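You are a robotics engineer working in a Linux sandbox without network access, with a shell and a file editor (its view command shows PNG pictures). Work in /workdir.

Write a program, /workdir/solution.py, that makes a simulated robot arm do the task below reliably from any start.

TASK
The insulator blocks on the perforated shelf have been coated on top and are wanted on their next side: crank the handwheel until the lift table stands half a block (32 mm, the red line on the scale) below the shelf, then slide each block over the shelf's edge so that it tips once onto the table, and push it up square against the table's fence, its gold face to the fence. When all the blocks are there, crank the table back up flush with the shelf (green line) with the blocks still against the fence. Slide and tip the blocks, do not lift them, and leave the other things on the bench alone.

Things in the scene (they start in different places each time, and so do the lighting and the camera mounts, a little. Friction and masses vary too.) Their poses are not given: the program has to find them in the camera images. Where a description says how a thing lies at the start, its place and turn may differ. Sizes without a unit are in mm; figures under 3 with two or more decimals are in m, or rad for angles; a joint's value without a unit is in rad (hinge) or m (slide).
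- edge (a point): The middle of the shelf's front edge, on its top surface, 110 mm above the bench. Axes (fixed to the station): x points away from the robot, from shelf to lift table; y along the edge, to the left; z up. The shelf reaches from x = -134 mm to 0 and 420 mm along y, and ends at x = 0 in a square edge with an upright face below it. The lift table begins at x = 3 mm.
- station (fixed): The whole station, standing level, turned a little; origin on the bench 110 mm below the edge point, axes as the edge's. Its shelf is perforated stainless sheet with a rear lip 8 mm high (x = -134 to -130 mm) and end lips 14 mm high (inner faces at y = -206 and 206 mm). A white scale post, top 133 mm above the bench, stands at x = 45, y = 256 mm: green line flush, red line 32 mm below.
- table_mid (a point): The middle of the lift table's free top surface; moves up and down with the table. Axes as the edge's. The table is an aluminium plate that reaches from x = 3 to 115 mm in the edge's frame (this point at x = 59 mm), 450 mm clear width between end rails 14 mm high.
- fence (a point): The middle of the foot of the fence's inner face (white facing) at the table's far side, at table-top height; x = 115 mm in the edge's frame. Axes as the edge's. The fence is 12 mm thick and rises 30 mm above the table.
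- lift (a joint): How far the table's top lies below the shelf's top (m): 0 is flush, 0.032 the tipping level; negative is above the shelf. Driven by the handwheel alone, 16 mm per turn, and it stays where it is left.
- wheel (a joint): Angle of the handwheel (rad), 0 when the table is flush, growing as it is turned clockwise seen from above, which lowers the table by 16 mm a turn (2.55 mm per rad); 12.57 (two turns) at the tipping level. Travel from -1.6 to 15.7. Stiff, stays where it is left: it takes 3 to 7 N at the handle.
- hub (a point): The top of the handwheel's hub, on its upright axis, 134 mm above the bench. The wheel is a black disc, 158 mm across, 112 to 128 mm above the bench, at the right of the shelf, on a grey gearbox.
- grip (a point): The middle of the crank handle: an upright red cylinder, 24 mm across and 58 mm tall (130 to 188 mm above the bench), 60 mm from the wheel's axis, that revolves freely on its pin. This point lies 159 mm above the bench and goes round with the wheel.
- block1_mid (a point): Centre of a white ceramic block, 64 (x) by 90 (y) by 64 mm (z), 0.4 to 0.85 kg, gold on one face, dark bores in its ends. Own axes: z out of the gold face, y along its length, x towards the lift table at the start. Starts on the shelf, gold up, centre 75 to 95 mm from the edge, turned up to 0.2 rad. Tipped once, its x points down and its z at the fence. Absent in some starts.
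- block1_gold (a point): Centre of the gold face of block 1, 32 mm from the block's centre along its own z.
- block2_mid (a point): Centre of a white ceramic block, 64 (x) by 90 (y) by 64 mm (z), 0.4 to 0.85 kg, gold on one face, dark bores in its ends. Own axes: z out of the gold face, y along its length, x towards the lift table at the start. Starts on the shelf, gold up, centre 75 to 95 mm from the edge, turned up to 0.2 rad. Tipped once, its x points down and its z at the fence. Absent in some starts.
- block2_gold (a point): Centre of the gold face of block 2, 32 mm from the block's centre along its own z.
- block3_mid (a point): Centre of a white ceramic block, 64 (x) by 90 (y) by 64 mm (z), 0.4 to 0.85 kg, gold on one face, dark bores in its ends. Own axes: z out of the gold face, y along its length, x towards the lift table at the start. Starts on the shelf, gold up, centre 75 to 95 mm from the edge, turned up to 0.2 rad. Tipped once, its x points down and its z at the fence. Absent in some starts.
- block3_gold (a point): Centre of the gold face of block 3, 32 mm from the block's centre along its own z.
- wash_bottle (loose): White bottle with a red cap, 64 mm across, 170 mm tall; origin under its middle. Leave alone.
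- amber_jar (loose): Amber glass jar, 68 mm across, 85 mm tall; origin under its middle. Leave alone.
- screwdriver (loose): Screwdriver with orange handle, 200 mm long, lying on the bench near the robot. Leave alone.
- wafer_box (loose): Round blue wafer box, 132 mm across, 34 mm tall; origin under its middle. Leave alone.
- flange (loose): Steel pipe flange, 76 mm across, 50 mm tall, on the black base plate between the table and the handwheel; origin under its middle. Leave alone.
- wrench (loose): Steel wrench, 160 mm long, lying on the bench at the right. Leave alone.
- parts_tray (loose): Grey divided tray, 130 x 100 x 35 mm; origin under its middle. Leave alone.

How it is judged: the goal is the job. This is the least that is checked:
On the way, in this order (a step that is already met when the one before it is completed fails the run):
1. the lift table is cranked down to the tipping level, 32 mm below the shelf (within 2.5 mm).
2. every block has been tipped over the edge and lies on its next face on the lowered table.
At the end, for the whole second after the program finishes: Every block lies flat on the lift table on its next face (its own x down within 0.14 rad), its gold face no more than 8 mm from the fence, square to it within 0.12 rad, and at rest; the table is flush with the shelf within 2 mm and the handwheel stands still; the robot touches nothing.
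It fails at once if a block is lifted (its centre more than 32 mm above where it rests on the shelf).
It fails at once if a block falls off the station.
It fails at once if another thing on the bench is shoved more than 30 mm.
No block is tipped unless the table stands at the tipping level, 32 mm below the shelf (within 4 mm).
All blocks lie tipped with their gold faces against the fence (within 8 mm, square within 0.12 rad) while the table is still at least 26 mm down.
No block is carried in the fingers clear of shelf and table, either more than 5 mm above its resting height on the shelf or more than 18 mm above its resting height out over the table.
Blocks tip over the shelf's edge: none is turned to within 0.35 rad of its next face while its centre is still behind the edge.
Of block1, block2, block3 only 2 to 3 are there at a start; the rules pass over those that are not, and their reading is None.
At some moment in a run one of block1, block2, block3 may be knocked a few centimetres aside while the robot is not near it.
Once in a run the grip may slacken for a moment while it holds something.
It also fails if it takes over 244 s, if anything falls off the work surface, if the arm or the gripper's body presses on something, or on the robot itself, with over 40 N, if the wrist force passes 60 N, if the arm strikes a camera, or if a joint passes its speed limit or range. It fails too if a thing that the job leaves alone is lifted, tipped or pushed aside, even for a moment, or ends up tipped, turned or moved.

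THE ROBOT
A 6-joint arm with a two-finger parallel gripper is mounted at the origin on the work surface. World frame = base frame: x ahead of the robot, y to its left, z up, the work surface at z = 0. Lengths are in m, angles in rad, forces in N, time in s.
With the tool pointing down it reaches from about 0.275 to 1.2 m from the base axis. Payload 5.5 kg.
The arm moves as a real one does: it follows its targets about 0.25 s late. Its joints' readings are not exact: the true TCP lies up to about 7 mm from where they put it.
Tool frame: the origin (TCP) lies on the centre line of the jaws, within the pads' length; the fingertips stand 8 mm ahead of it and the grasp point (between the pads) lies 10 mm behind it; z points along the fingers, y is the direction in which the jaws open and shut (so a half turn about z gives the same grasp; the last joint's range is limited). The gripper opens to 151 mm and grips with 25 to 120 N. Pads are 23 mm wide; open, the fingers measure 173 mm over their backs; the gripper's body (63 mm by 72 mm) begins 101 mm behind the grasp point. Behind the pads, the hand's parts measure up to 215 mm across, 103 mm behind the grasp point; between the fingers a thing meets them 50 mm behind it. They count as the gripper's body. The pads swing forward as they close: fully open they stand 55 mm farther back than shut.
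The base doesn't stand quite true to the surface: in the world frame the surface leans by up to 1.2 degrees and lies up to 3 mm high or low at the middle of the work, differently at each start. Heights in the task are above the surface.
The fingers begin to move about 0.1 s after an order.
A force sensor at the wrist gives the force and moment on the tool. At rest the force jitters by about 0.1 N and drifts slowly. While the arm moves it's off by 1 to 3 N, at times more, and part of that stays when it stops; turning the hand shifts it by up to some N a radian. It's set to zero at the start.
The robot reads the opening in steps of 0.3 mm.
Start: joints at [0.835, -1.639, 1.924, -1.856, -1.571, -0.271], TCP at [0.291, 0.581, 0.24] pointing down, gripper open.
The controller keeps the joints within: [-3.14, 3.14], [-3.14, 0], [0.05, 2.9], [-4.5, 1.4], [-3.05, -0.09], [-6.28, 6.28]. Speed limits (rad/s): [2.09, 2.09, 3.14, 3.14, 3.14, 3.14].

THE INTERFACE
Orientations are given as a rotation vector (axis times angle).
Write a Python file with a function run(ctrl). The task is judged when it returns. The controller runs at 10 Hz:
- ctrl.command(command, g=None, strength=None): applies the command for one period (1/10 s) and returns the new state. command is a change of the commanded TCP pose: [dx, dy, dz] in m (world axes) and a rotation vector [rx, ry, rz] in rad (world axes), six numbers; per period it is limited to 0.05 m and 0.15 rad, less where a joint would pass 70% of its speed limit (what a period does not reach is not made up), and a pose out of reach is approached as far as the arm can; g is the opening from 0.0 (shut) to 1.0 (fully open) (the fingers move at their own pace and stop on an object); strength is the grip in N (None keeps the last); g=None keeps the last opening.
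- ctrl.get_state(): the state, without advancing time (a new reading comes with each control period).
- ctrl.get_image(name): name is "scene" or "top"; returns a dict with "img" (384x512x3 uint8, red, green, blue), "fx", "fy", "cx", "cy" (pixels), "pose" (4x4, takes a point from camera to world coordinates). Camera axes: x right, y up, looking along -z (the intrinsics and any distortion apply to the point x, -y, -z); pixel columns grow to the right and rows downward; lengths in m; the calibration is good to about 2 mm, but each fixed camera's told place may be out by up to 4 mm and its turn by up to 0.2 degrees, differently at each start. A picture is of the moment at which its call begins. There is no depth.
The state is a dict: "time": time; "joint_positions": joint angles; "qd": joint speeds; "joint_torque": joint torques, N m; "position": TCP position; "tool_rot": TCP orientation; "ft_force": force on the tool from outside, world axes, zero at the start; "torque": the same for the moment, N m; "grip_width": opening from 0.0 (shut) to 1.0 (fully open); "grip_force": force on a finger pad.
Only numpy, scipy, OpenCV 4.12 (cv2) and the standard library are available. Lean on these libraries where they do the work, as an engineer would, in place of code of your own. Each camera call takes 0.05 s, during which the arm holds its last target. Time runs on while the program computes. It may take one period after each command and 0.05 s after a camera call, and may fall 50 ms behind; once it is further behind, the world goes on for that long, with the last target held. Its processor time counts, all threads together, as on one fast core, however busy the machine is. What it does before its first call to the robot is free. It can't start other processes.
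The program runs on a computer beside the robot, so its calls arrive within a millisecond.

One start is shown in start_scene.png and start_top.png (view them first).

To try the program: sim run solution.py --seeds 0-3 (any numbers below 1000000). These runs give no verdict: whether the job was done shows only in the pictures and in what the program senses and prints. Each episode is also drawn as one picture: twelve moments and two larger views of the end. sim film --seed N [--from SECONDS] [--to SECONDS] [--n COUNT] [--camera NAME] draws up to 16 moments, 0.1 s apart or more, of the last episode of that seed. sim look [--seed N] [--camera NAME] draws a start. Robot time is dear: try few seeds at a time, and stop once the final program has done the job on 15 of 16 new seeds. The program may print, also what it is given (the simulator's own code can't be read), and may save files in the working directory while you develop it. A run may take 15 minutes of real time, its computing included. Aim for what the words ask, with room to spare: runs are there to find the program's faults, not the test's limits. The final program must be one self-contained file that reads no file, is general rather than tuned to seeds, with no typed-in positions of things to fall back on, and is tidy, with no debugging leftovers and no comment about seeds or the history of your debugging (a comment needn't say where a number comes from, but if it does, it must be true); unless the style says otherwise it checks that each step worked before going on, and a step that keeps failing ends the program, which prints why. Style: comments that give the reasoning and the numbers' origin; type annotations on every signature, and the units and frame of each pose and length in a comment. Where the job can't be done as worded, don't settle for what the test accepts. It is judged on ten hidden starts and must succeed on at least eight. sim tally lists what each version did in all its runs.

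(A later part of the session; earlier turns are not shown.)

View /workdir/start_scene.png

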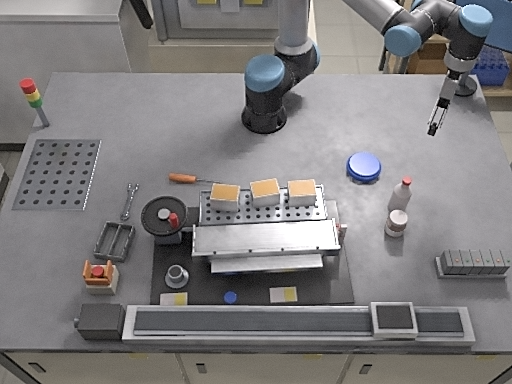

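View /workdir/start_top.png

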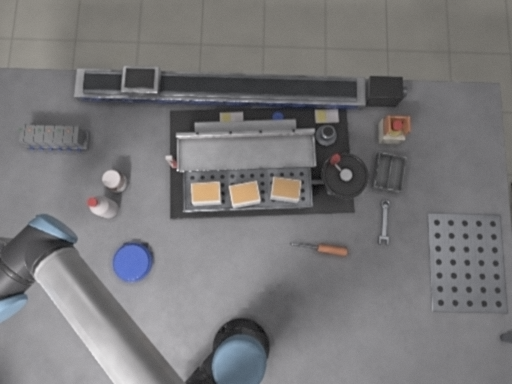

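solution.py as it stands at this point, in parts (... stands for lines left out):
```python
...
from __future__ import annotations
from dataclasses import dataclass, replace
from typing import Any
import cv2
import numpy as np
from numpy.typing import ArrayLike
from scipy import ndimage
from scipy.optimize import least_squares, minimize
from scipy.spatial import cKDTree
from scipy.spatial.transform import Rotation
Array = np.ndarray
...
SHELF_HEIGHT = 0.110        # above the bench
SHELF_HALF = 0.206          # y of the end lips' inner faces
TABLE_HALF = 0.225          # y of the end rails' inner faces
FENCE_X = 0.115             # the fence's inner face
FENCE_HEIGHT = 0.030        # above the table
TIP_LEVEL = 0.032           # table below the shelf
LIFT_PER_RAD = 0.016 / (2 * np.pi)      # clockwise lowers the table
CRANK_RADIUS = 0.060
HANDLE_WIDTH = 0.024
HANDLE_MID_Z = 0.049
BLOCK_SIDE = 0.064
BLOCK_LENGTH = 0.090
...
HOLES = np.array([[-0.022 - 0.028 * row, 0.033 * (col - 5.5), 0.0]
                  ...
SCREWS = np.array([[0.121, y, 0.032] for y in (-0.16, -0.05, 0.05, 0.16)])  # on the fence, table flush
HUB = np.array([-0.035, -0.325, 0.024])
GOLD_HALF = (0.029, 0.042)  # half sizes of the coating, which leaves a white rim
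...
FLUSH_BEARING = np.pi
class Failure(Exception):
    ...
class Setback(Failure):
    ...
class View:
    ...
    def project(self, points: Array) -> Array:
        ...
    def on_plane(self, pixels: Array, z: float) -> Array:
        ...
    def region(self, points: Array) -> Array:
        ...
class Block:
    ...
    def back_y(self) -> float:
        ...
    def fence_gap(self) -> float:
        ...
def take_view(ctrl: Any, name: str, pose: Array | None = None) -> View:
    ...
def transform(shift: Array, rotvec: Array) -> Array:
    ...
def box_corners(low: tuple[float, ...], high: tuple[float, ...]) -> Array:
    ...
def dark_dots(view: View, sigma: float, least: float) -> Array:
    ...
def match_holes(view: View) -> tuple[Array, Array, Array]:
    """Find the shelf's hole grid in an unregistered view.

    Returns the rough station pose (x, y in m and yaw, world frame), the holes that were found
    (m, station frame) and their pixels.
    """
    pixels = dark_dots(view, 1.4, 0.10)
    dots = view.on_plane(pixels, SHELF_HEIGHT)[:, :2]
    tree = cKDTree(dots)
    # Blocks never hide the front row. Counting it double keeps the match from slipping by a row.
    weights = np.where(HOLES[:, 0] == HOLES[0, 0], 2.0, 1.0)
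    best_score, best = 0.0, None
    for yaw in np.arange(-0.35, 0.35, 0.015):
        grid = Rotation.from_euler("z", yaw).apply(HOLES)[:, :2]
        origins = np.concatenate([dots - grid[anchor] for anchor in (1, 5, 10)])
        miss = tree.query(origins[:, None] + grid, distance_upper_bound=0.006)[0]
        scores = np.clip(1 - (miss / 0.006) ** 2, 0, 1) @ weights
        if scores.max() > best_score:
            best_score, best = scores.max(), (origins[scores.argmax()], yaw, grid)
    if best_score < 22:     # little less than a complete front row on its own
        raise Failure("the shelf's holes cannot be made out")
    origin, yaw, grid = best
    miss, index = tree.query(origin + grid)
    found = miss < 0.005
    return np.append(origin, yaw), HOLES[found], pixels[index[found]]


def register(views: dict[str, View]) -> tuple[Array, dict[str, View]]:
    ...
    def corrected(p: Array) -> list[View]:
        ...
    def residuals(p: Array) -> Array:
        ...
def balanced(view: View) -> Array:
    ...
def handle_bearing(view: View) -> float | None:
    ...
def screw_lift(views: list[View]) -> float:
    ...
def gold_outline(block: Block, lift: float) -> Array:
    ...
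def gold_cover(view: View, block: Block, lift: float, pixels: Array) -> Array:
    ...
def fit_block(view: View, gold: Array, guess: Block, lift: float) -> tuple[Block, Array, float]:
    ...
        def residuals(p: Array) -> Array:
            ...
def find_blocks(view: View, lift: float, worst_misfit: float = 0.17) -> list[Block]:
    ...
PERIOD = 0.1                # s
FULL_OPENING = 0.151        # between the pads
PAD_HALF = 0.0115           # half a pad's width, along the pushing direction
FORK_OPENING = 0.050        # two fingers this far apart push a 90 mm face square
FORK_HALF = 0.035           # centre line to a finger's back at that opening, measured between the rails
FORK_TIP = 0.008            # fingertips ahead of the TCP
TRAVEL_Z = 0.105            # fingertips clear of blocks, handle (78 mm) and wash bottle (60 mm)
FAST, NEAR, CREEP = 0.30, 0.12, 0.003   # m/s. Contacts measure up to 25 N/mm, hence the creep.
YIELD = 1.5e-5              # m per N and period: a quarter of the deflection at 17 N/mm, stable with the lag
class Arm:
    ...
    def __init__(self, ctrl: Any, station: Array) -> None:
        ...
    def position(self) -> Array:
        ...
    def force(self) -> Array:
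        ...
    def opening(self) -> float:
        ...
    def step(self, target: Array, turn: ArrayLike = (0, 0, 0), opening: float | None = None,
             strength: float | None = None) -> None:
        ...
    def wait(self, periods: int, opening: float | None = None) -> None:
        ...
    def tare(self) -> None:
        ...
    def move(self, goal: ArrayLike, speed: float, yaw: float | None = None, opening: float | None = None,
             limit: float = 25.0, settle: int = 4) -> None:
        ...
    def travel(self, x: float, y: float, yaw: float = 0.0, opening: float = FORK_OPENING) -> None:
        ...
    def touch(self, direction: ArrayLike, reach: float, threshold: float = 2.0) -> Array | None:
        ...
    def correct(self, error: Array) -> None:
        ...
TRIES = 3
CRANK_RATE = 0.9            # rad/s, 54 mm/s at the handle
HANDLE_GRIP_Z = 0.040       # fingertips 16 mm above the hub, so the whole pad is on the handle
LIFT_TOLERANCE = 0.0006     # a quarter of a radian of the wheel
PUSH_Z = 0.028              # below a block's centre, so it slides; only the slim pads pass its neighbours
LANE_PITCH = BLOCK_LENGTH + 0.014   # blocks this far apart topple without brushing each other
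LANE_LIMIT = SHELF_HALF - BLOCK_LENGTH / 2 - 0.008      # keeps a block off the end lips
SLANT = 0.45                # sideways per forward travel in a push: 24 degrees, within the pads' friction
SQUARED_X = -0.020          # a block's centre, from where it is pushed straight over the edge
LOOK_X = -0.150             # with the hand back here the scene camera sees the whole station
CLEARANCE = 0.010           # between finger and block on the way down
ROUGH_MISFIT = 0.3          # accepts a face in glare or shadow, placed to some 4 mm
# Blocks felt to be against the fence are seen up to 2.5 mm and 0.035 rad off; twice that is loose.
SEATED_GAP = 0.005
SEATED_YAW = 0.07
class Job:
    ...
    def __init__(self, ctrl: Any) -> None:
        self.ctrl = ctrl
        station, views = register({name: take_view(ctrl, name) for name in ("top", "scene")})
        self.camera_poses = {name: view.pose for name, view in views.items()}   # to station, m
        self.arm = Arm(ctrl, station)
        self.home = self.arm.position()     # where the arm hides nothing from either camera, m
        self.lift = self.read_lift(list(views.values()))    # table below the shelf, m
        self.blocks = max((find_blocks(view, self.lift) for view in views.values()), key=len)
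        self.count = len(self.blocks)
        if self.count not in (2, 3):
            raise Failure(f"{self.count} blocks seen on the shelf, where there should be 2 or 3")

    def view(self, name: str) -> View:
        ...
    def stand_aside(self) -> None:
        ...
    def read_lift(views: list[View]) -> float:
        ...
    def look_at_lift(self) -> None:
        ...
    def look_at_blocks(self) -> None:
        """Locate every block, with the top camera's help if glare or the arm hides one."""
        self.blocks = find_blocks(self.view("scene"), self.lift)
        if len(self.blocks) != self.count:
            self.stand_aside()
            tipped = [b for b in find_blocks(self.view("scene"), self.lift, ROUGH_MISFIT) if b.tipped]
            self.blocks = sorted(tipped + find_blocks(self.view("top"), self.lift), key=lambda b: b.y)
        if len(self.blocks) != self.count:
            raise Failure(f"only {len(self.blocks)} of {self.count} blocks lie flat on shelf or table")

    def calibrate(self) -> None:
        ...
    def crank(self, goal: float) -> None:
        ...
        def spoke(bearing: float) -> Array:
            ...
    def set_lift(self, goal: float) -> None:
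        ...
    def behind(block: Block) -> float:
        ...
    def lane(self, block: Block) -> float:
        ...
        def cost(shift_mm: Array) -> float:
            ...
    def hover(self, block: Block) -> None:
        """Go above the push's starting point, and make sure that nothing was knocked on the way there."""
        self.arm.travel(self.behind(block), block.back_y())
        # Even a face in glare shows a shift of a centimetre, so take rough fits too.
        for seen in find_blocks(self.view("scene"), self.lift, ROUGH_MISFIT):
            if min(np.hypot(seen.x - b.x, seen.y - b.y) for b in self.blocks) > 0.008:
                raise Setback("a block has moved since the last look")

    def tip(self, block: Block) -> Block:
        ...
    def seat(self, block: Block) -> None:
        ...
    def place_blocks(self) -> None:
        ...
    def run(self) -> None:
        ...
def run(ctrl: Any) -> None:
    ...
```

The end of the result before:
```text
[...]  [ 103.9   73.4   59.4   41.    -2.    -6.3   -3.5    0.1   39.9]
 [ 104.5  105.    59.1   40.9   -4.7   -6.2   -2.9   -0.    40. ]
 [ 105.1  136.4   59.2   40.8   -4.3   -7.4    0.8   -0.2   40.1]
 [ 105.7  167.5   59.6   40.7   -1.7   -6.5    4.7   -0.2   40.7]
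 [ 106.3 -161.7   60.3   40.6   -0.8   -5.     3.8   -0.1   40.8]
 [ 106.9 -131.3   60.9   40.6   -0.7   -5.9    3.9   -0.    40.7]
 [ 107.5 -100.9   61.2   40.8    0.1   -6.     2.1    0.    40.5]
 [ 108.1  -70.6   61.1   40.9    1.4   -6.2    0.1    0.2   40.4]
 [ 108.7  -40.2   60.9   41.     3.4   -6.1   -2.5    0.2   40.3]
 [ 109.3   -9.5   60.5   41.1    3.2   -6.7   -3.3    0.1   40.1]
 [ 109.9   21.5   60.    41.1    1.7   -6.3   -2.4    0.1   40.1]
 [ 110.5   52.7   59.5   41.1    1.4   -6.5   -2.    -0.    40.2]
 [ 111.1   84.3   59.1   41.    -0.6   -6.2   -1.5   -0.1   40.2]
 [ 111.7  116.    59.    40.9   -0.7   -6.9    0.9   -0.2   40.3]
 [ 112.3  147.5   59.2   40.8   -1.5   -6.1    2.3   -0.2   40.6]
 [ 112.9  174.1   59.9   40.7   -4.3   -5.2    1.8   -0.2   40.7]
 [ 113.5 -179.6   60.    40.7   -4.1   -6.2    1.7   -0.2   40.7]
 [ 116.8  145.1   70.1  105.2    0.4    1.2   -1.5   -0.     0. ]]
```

```bash
cd /workdir; python3 - <<'E'
s=open('solution.py').read()
def rep(a,b):
    global s
    assert s.count(a)==1,(a,s.count(a)); s=s.replace(a,b)
rep('''        self.count = len(self.blocks)
''','''        self.glimpsed = self.blocks         # as the scene camera alone last placed them, glare and all
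        self.count = len(self.blocks)
''')
rep('''        self.blocks = find_blocks(self.view("scene"), self.lift)
''','''        self.blocks = self.glimpsed = find_blocks(self.view("scene"), self.lift)
''')
rep('''            tipped = [b for b in find_blocks(self.view("scene"), self.lift, ROUGH_MISFIT) if b.tipped]
''','''            self.glimpsed = find_blocks(self.view("scene"), self.lift, ROUGH_MISFIT)
            tipped = [b for b in self.glimpsed if b.tipped]
''')
rep("for b in self.blocks) > 0.008","for b in self.blocks + self.glimpsed) > 0.008")
rep("# sideways per forward travel in a push: 24 degrees, within the pads' friction","# most sideways per forward travel: keeps the line of push between the fingers")
rep("# little less than","# a little less than")
open('solution.py','w').write(s)
E
sed -n 305,475p solution.py; sim run solution.py --seeds 100-103
```

```text
            guesses.append(Block(x, y, 0.0, False))
        x, y, _ = view.on_plane(np.array(pixel, float), 0.04 - lift)
        if 0.05 < x < view.pose[0, 3]:      # only a camera beyond the fence sees a tipped face
            guesses.append(Block(min(x, FENCE_X) - BLOCK_SIDE / 2, y, 0.0, True))
        if guesses:
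            block, explained, _ = min((fit_block(view, gold, guess, lift) for guess in guesses),
                                      key=lambda fit: fit[2])
            found.append((block, explained))
            gold = gold - explained
            unclaimed[explained > 0.05 * explained.max()] = 0

    # Blocks may touch, so judge each one only with the others' faces taken out of the map.
    blocks: list[Block] = []
    for block, explained in found:
        gold = gold + explained
        block, explained, misfit = fit_block(view, gold, block, lift)
        gold = gold - explained
        low, high = (0.025, 0.090) if block.tipped else (-0.110, 0.0)     # where a centre can be
        apart = all(np.hypot(block.x - b.x, block.y - b.y) > 0.055 for b in blocks)
        plausible = low < block.x < high and abs(block.y) < 0.19 and apart
        if plausible and misfit < worst_misfit and explained.max() > 0.07:
            blocks.append(block)
    return sorted(blocks, key=lambda block: block.y)


# ---------------------------------------------------------------- moving

PERIOD = 0.1                # s
FULL_OPENING = 0.151        # between the pads
PAD_HALF = 0.0115           # half a pad's width, along the pushing direction
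FORK_OPENING = 0.050        # two fingers this far apart push a 90 mm face square
FORK_HALF = 0.035           # centre line to a finger's back at that opening, measured between the rails
FORK_TIP = 0.008            # fingertips ahead of the TCP
TRAVEL_Z = 0.105            # fingertips clear of blocks, handle (78 mm) and wash bottle (60 mm)
FAST, NEAR, CREEP = 0.30, 0.12, 0.003   # m/s. Contacts measure up to 25 N/mm, hence the creep.
YIELD = 1.5e-5              # m per N and period: a quarter of the deflection at 17 N/mm, stable with the lag


class Arm:
    """Moves the point between the fingertips in the station frame (m), tool upright."""

    def __init__(self, ctrl: Any, station: Array) -> None:
        """`station` is the station-to-world pose (4x4, m)."""
        self.ctrl = ctrl
        self.axes = Rotation.from_matrix(station[:3, :3])
        self.origin = station[:3, 3] + self.axes.apply([0, 0, FORK_TIP])    # TCP reading (world) for tips at 0
        self.state = ctrl.get_state()
        self.target = self.position()       # commanded fingertip position, m, station frame
        self.target_turn = self.axes.inv() * Rotation.from_rotvec(self.state["tool_rot"])
        self.force_zero = np.zeros(3)

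    def position(self) -> Array:
        """Measured fingertip position (m, station frame)."""
        return self.axes.inv().apply(self.state["position"] - self.origin)

    def force(self) -> Array:
        """Force on the tool since the last tare (N, station axes)."""
        return self.axes.inv().apply(self.state["ft_force"]) - self.force_zero

    def opening(self) -> float:
        """Distance between the pads (m)."""
        return self.state["grip_width"] * FULL_OPENING

    def step(self, target: Array, turn: ArrayLike = (0, 0, 0), opening: float | None = None,
             strength: float | None = None) -> None:
        """One period towards `target` (m, station), turning by the rotation vector `turn` (station axes)."""
        command = np.concatenate([self.axes.apply(target - self.target), self.axes.apply(turn)])
        self.state = self.ctrl.command(command, g=None if opening is None else opening / FULL_OPENING,
                                       strength=strength)
        self.target = np.array(target)
        self.target_turn = Rotation.from_rotvec(turn) * self.target_turn

    def wait(self, periods: int, opening: float | None = None) -> None:
        """Hold still, optionally setting the opening (m)."""
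        for _ in range(periods):
            self.step(self.target, opening=opening)

    def tare(self) -> None:
        """Zero the force reading; the tool must be at rest and free."""
        readings = []
        for _ in range(2):
            self.wait(1)
            readings.append(self.force())
        self.force_zero += np.mean(readings, 0)

    def move(self, goal: ArrayLike, speed: float, yaw: float | None = None, opening: float | None = None,
             limit: float = 25.0, settle: int = 4) -> None:
        """Go straight to `goal` (m, station) with a smooth start and stop, at up to `speed` (m/s).

        `yaw` (rad) turns the jaws from lying along station y. A force over `limit` (N) backs the
        arm off and fails the move.
        """
        start, turn = self.target, np.zeros(3)
        if yaw is not None:
            turn = (Rotation.from_euler("xz", [np.pi, yaw]) * self.target_turn.inv()).as_rotvec()
        # A smoothstep peaks at 1.5 times its mean speed; 1.2 rad/s stays within the limit per period.
        seconds = 1.5 * max(np.linalg.norm(goal - start) / speed, np.linalg.norm(turn) / 1.2)
        shares = np.linspace(0, 1, int(seconds / PERIOD) + 4)
        shares = np.append(shares ** 2 * (3 - 2 * shares), np.ones(settle))
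        for before, share in zip(shares, shares[1:]):
            self.step(start + share * (goal - start), turn * (share - before), opening)
            if np.linalg.norm(self.force()) > limit:
                force = self.force()
                self.step(self.position() + 0.003 * force / np.linalg.norm(force))
                self.wait(4)
                raise Setback(f"met {np.linalg.norm(force):.0f} N at {np.round(self.position(), 3)}")

    def travel(self, x: float, y: float, yaw: float = 0.0, opening: float = FORK_OPENING) -> None:
        """Rise to travel height, then cross to (x, y) (m, station) and set yaw (rad) and opening (m)."""
        if self.target[2] < TRAVEL_Z - 0.001:
            self.move([*self.target[:2], TRAVEL_Z], FAST, settle=1)
        self.move([x, y, TRAVEL_Z], FAST, yaw, opening)

    def touch(self, direction: ArrayLike, reach: float, threshold: float = 2.0) -> Array | None:
        """Creep along the unit vector `direction` until the force against it rises by `threshold` (N).

        Returns the position at contact (m, station) and backs off 2 mm, or returns None if there
        is nothing within `reach` (m).
        """
        direction = np.array(direction, float)
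        for _ in range(int(reach / (CREEP * PERIOD))):
            self.step(self.target + direction * CREEP * PERIOD)
            if -self.force() @ direction > threshold:
                contact = self.position()
                # The target leads the arm by a millimetre, which would add some 20 N if it were left.
                self.step(contact - 0.002 * direction)
                self.wait(2)
                return contact
        return None

    def correct(self, error: Array) -> None:
        """Take out `error` (m, station axes), the amount by which positions read too large."""
        self.origin = self.origin + self.axes.apply(error)
        self.target = self.target - error


# ---------------------------------------------------------------- the job

TRIES = 3
CRANK_RATE = 0.9            # rad/s, 54 mm/s at the handle
HANDLE_GRIP_Z = 0.040       # fingertips 16 mm above the hub, so the whole pad is on the handle
LIFT_TOLERANCE = 0.0006     # a quarter of a radian of the wheel
PUSH_Z = 0.028              # below a block's centre, so it slides; only the slim pads pass its neighbours
LANE_PITCH = BLOCK_LENGTH + 0.014   # blocks this far apart topple without brushing each other
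LANE_LIMIT = SHELF_HALF - BLOCK_LENGTH / 2 - 0.008      # keeps a block off the end lips
SLANT = 0.45                # most sideways per forward travel: keeps the line of push between the fingers
SQUARED_X = -0.020          # a block's centre, from where it is pushed straight over the edge
LOOK_X = -0.150             # with the hand back here the scene camera sees the whole station
CLEARANCE = 0.010           # between finger and block on the way down
ROUGH_MISFIT = 0.3          # accepts a face in glare or shadow, placed to some 4 mm
# Blocks felt to be against the fence are seen up to 2.5 mm and 0.035 rad off; twice that is loose.
SEATED_GAP = 0.005
SEATED_YAW = 0.07


class Job:
    """The whole task, with what has been learnt about the station so far."""

    def __init__(self, ctrl: Any) -> None:
        self.ctrl = ctrl
        station, views = register({name: take_view(ctrl, name) for name in ("top", "scene")})
        self.camera_poses = {name: view.pose for name, view in views.items()}   # to station, m
        self.arm = Arm(ctrl, station)
        self.home = self.arm.position()     # where the arm hides nothing from either camera, m
        self.lift = self.read_lift(list(views.values()))    # table below the shelf, m
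        self.blocks = max((find_blocks(view, self.lift) for view in views.values()), key=len)
        self.glimpsed = self.blocks         # as the scene camera alone last placed them, glare and all
        self.count = len(self.blocks)
        if self.count not in (2, 3):
            raise Failure(f"{self.count} blocks seen on the shelf, where there should be 2 or 3")

seed 100: ran (105.26 s, 0.36 s of it while the program computed)
  peaks (forces smoothed over 0.04 s; joint_speed as a share of its limit): {'wrist_N': 15.29, 'joint_speed': 0.3}
  printed:
    Done: all blocks stand against the fence and the table is flush.
seed 101: ran (110.19 s, 0.39 s of it while the program computed)
  peaks (forces smoothed over 0.04 s; joint_speed as a share of its limit): {'wrist_N': 10.58, 'joint_speed': 0.35}
  printed:
    Done: all blocks stand against the fence and the table is flush.
seed 102: ran (126.09 s, 0.54 s of it while the program computed)
  peaks (forces smoothed over 0.04 s; joint_speed as a share of its limit): {'wrist_N': 10.92, 'joint_speed': 0.32}
  printed:
    Done: all blocks stand against the fence and the table is flush.
seed 103: ran (123.87 s, 1.02 s of it while the program computed)
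  peaks (forces smoothed over 0.04 s; joint_speed as a share of its limit): {'wrist_N': 11.74, 'joint_speed': 0.26}
  printed:
    Done: all blocks stand against the fence and the table is flush.
seed 100 drawn, picture: /workdir/pics/film_26_100.png
seed 101 drawn, picture: /workdir/pics/film_26_101.png
seed 102 drawn, picture: /workdir/pics/film_26_102.png
seed 103 drawn, picture: /workdir/pics/film_26_103.png
4 run
```

```bash
cd /workdir; sim run solution.py --seeds 104-109 | grep -v -E "drawn|printed"
```

```text
seed 104: ran (123.92 s, 0.87 s of it while the program computed)
  peaks (forces smoothed over 0.04 s; joint_speed as a share of its limit): {'wrist_N': 10.75, 'joint_speed': 0.31}
    Done: all blocks stand against the fence and the table is flush.
seed 105: ran (108.57 s, 0.47 s of it while the program computed)
  peaks (forces smoothed over 0.04 s; joint_speed as a share of its limit): {'wrist_N': 17.06, 'joint_speed': 0.38}
    Done: all blocks stand against the fence and the table is flush.
seed 106: ran (124.72 s, 0.78 s of it while the program computed)
  peaks (forces smoothed over 0.04 s; joint_speed as a share of its limit): {'wrist_N': 11.73, 'joint_speed': 0.3}
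    Done: all blocks stand against the fence and the table is flush.
seed 107: ran (103.59 s, 0.39 s of it while the program computed)
  peaks (forces smoothed over 0.04 s; joint_speed as a share of its limit): {'wrist_N': 10.9, 'joint_speed': 0.25}
    Done: all blocks stand against the fence and the table is flush.
seed 108: ran (111.31 s, 0.51 s of it while the program computed)
  peaks (forces smoothed over 0.04 s; joint_speed as a share of its limit): {'wrist_N': 11.64, 'joint_speed': 0.29}
    Done: all blocks stand against the fence and the table is flush.
seed 109: ran (125.11 s, 2.26 s of it while the program computed)
  peaks (forces smoothed over 0.04 s; joint_speed as a share of its limit): {'wrist_N': 11.26, 'joint_speed': 0.28}
    Done: all blocks stand against the fence and the table is flush.
6 run
```

```bash
cd /workdir; sim run solution.py --seeds 110-115 | grep -v -E "drawn|printed"; sim tally; python3 - <<'E'
import cv2,glob,numpy as np
T=[]
for s in range(100,116):
    im=cv2.imread(glob.glob(f'pics/film_*_{s}.png')[0]); 
    t=np.hstack([im[790:980,90:420],im[830:1020,760:1090]]).copy(); cv2.putText(t,str(s),(2,14),0,.55,(0,255,255),2); T.append(cv2.resize(t,None,fx=1.3,fy=1.3,interpolation=cv2.INTER_CUBIC))
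for k in range(2): cv2.imwrite(f'ends{k}.png',np.vstack([np.hstack(T[i:i+2]) for i in range(8*k,8*k+8,2)]))
E
```

View /workdir/ends0.png

View /workdir/ends1.png

```text
seed 110: ran (125.86 s, 0.61 s of it while the program computed)
  peaks (forces smoothed over 0.04 s; joint_speed as a share of its limit): {'wrist_N': 12.57, 'joint_speed': 0.27}
    Done: all blocks stand against the fence and the table is flush.
seed 111: ran (106.12 s, 0.42 s of it while the program computed)
  peaks (forces smoothed over 0.04 s; joint_speed as a share of its limit): {'wrist_N': 10.15, 'joint_speed': 0.35}
    Done: all blocks stand against the fence and the table is flush.
seed 112: ran (127.37 s, 0.72 s of it while the program computed)
  peaks (forces smoothed over 0.04 s; joint_speed as a share of its limit): {'wrist_N': 14.33, 'joint_speed': 0.33}
    Done: all blocks stand against the fence and the table is flush.
seed 113: ran (125.36 s, 0.61 s of it while the program computed)
  peaks (forces smoothed over 0.04 s; joint_speed as a share of its limit): {'wrist_N': 11.06, 'joint_speed': 0.27}
    Done: all blocks stand against the fence and the table is flush.
seed 114: ran (127.89 s, 1.04 s of it while the program computed)
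  peaks (forces smoothed over 0.04 s; joint_speed as a share of its limit): {'wrist_N': 15.24, 'joint_speed': 0.31}
    Done: all blocks stand against the fence and the table is flush.
seed 115: ran (122.68 s, 0.53 s of it while the program computed)
  peaks (forces smoothed over 0.04 s; joint_speed as a share of its limit): {'wrist_N': 11.33, 'joint_speed': 0.32}
    Done: all blocks stand against the fence and the table is flush.
6 run
version 1, probe.py: 10 runs, on seeds 0-9; peak wrist force 0 N, highest fall 0 mm, largest shift of a thing to be left alone 0 mm
version 2, e1.py: 1 runs, on seeds 0; peak wrist force 48 N, highest fall 0 mm, largest shift of a thing to be left alone 0 mm
version 3, dev.py: 1 runs, on seeds 1; peak wrist force 14 N, highest fall 0 mm, largest shift of a thing to be left alone 0 mm
version 4, dev.py: 1 runs, on seeds 1; peak wrist force 15 N, highest fall 1 mm, largest shift of a thing to be left alone 0 mm
version 5, dev.py: 3 runs, on seeds 2-4; peak wrist force 21 N, highest fall 2 mm, largest shift of a thing to be left alone 0 mm
version 6, dev.py: 5 runs, on seeds 4-8; peak wrist force 21 N, highest fall 2 mm, largest shift of a thing to be left alone 0 mm
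version 7, hook.py: 1 runs, on seeds 3; peak wrist force 17 N, highest fall 2 mm, largest shift of a thing to be left alone 0 mm
version 8, solution.py as it stands: 16 runs, on seeds 100-115; peak wrist force 17 N, highest fall 2 mm, largest shift of a thing to be left alone 0 mm
```

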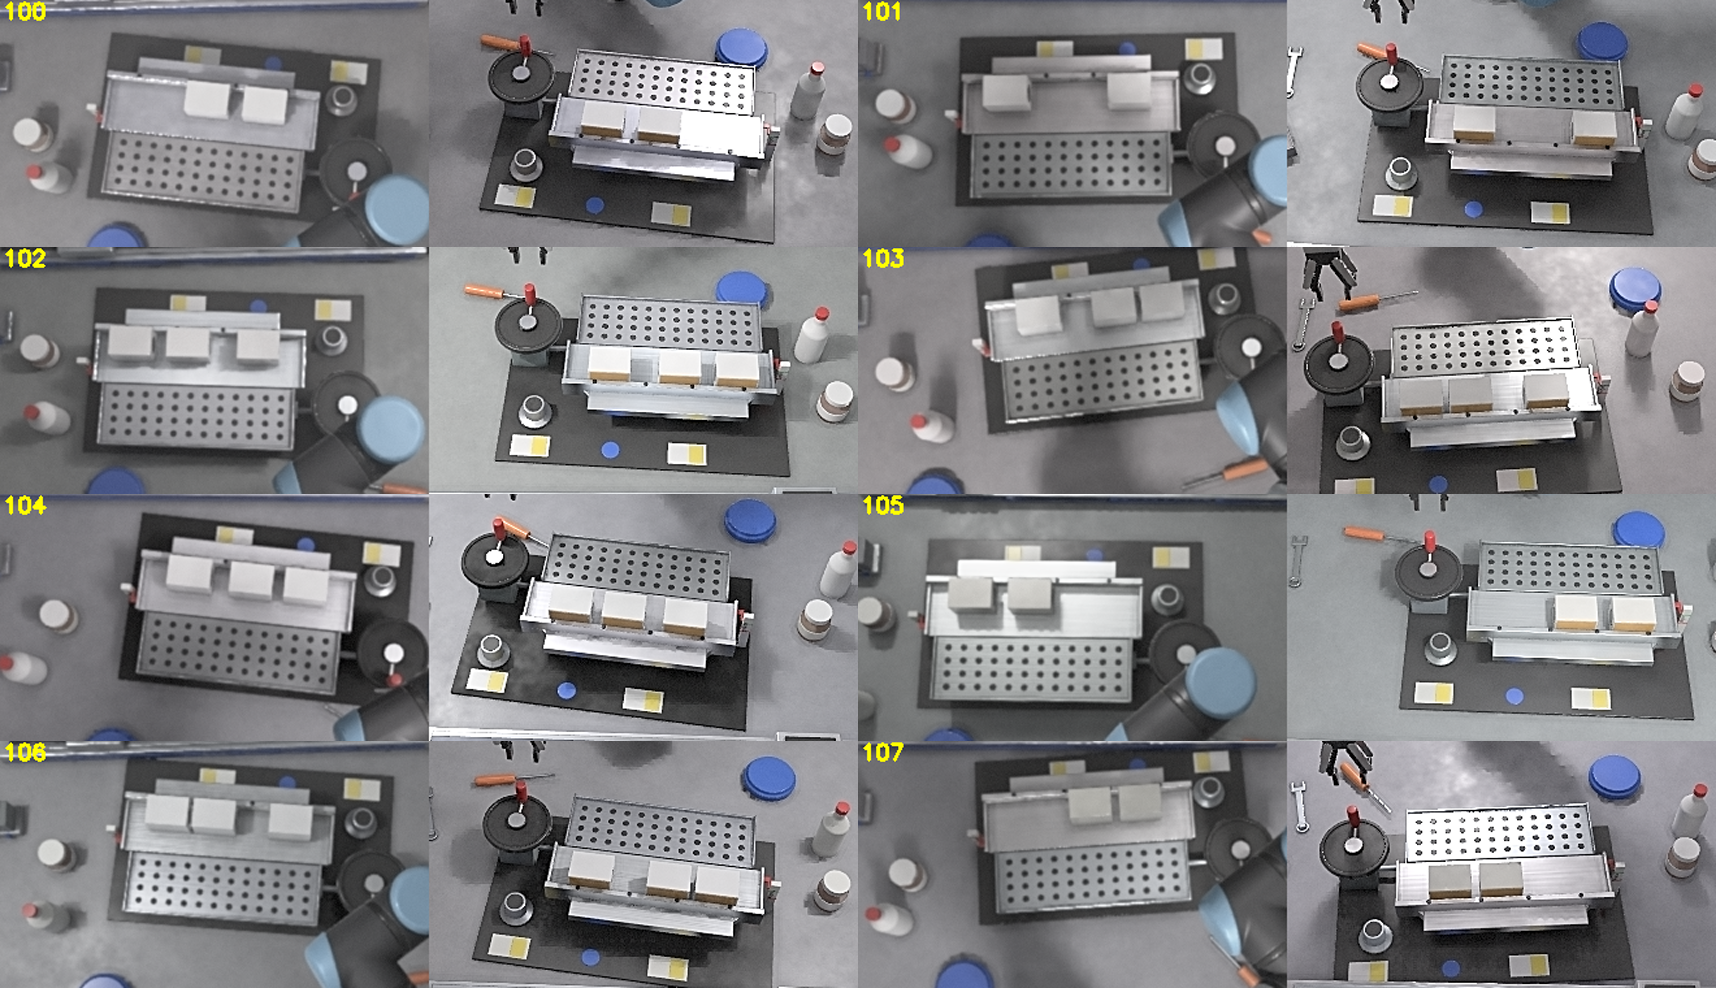

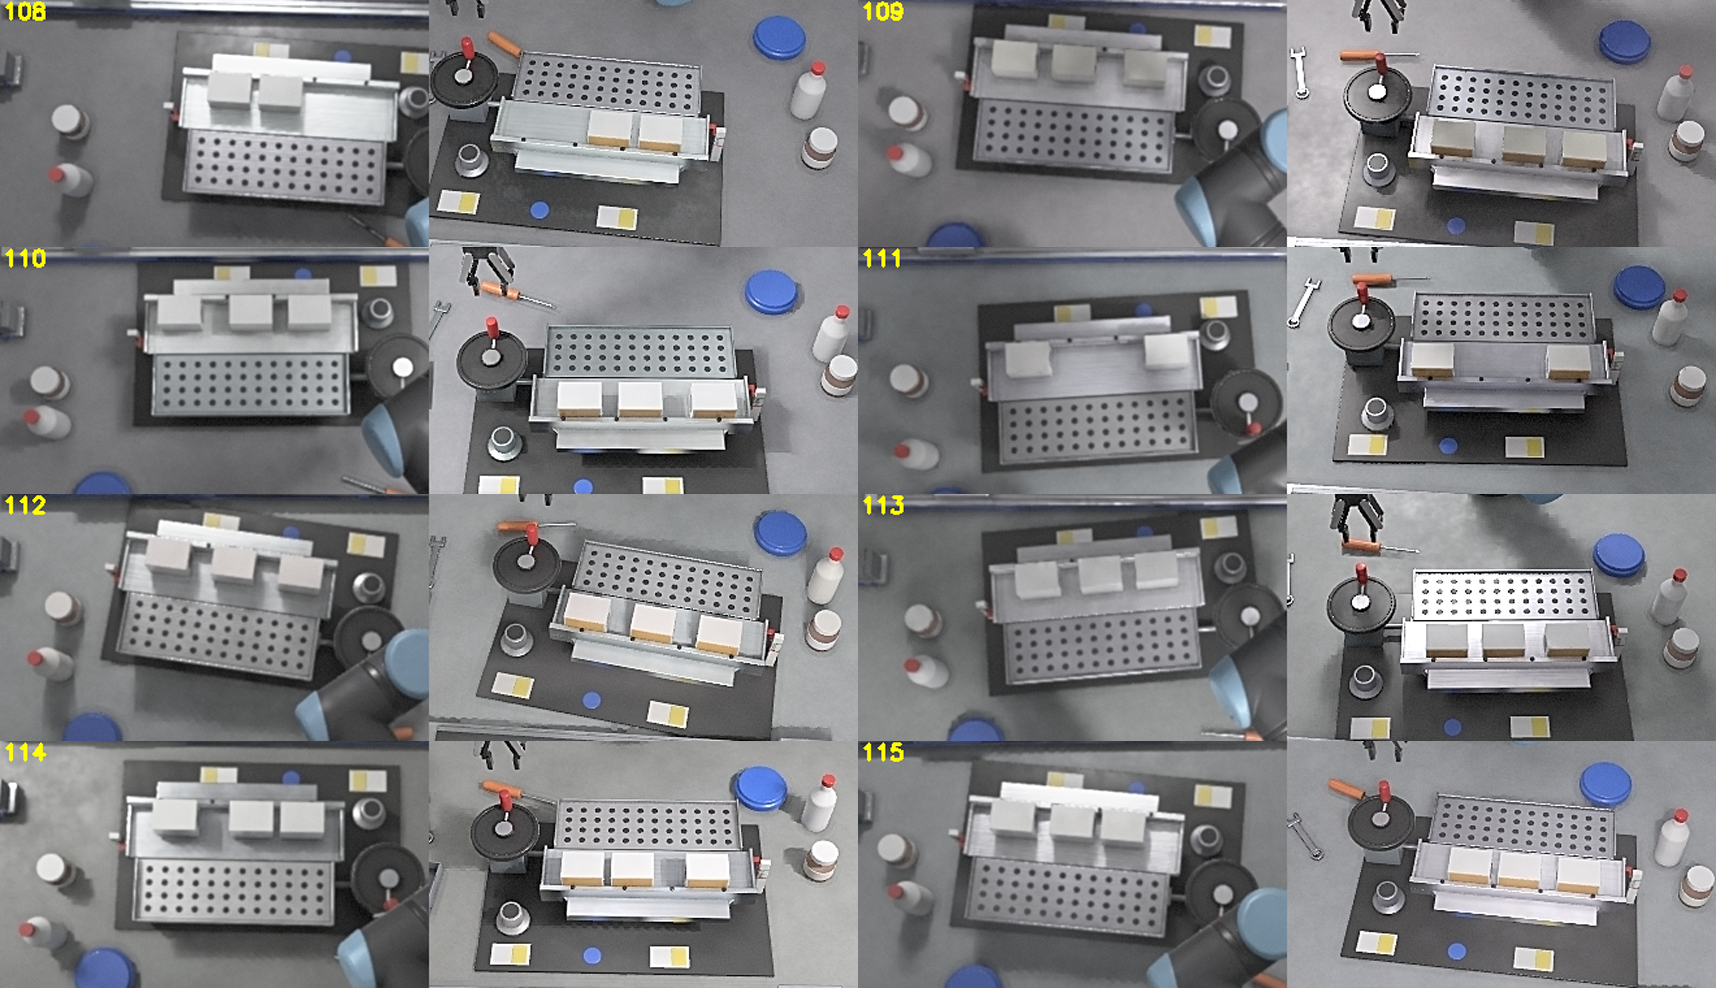

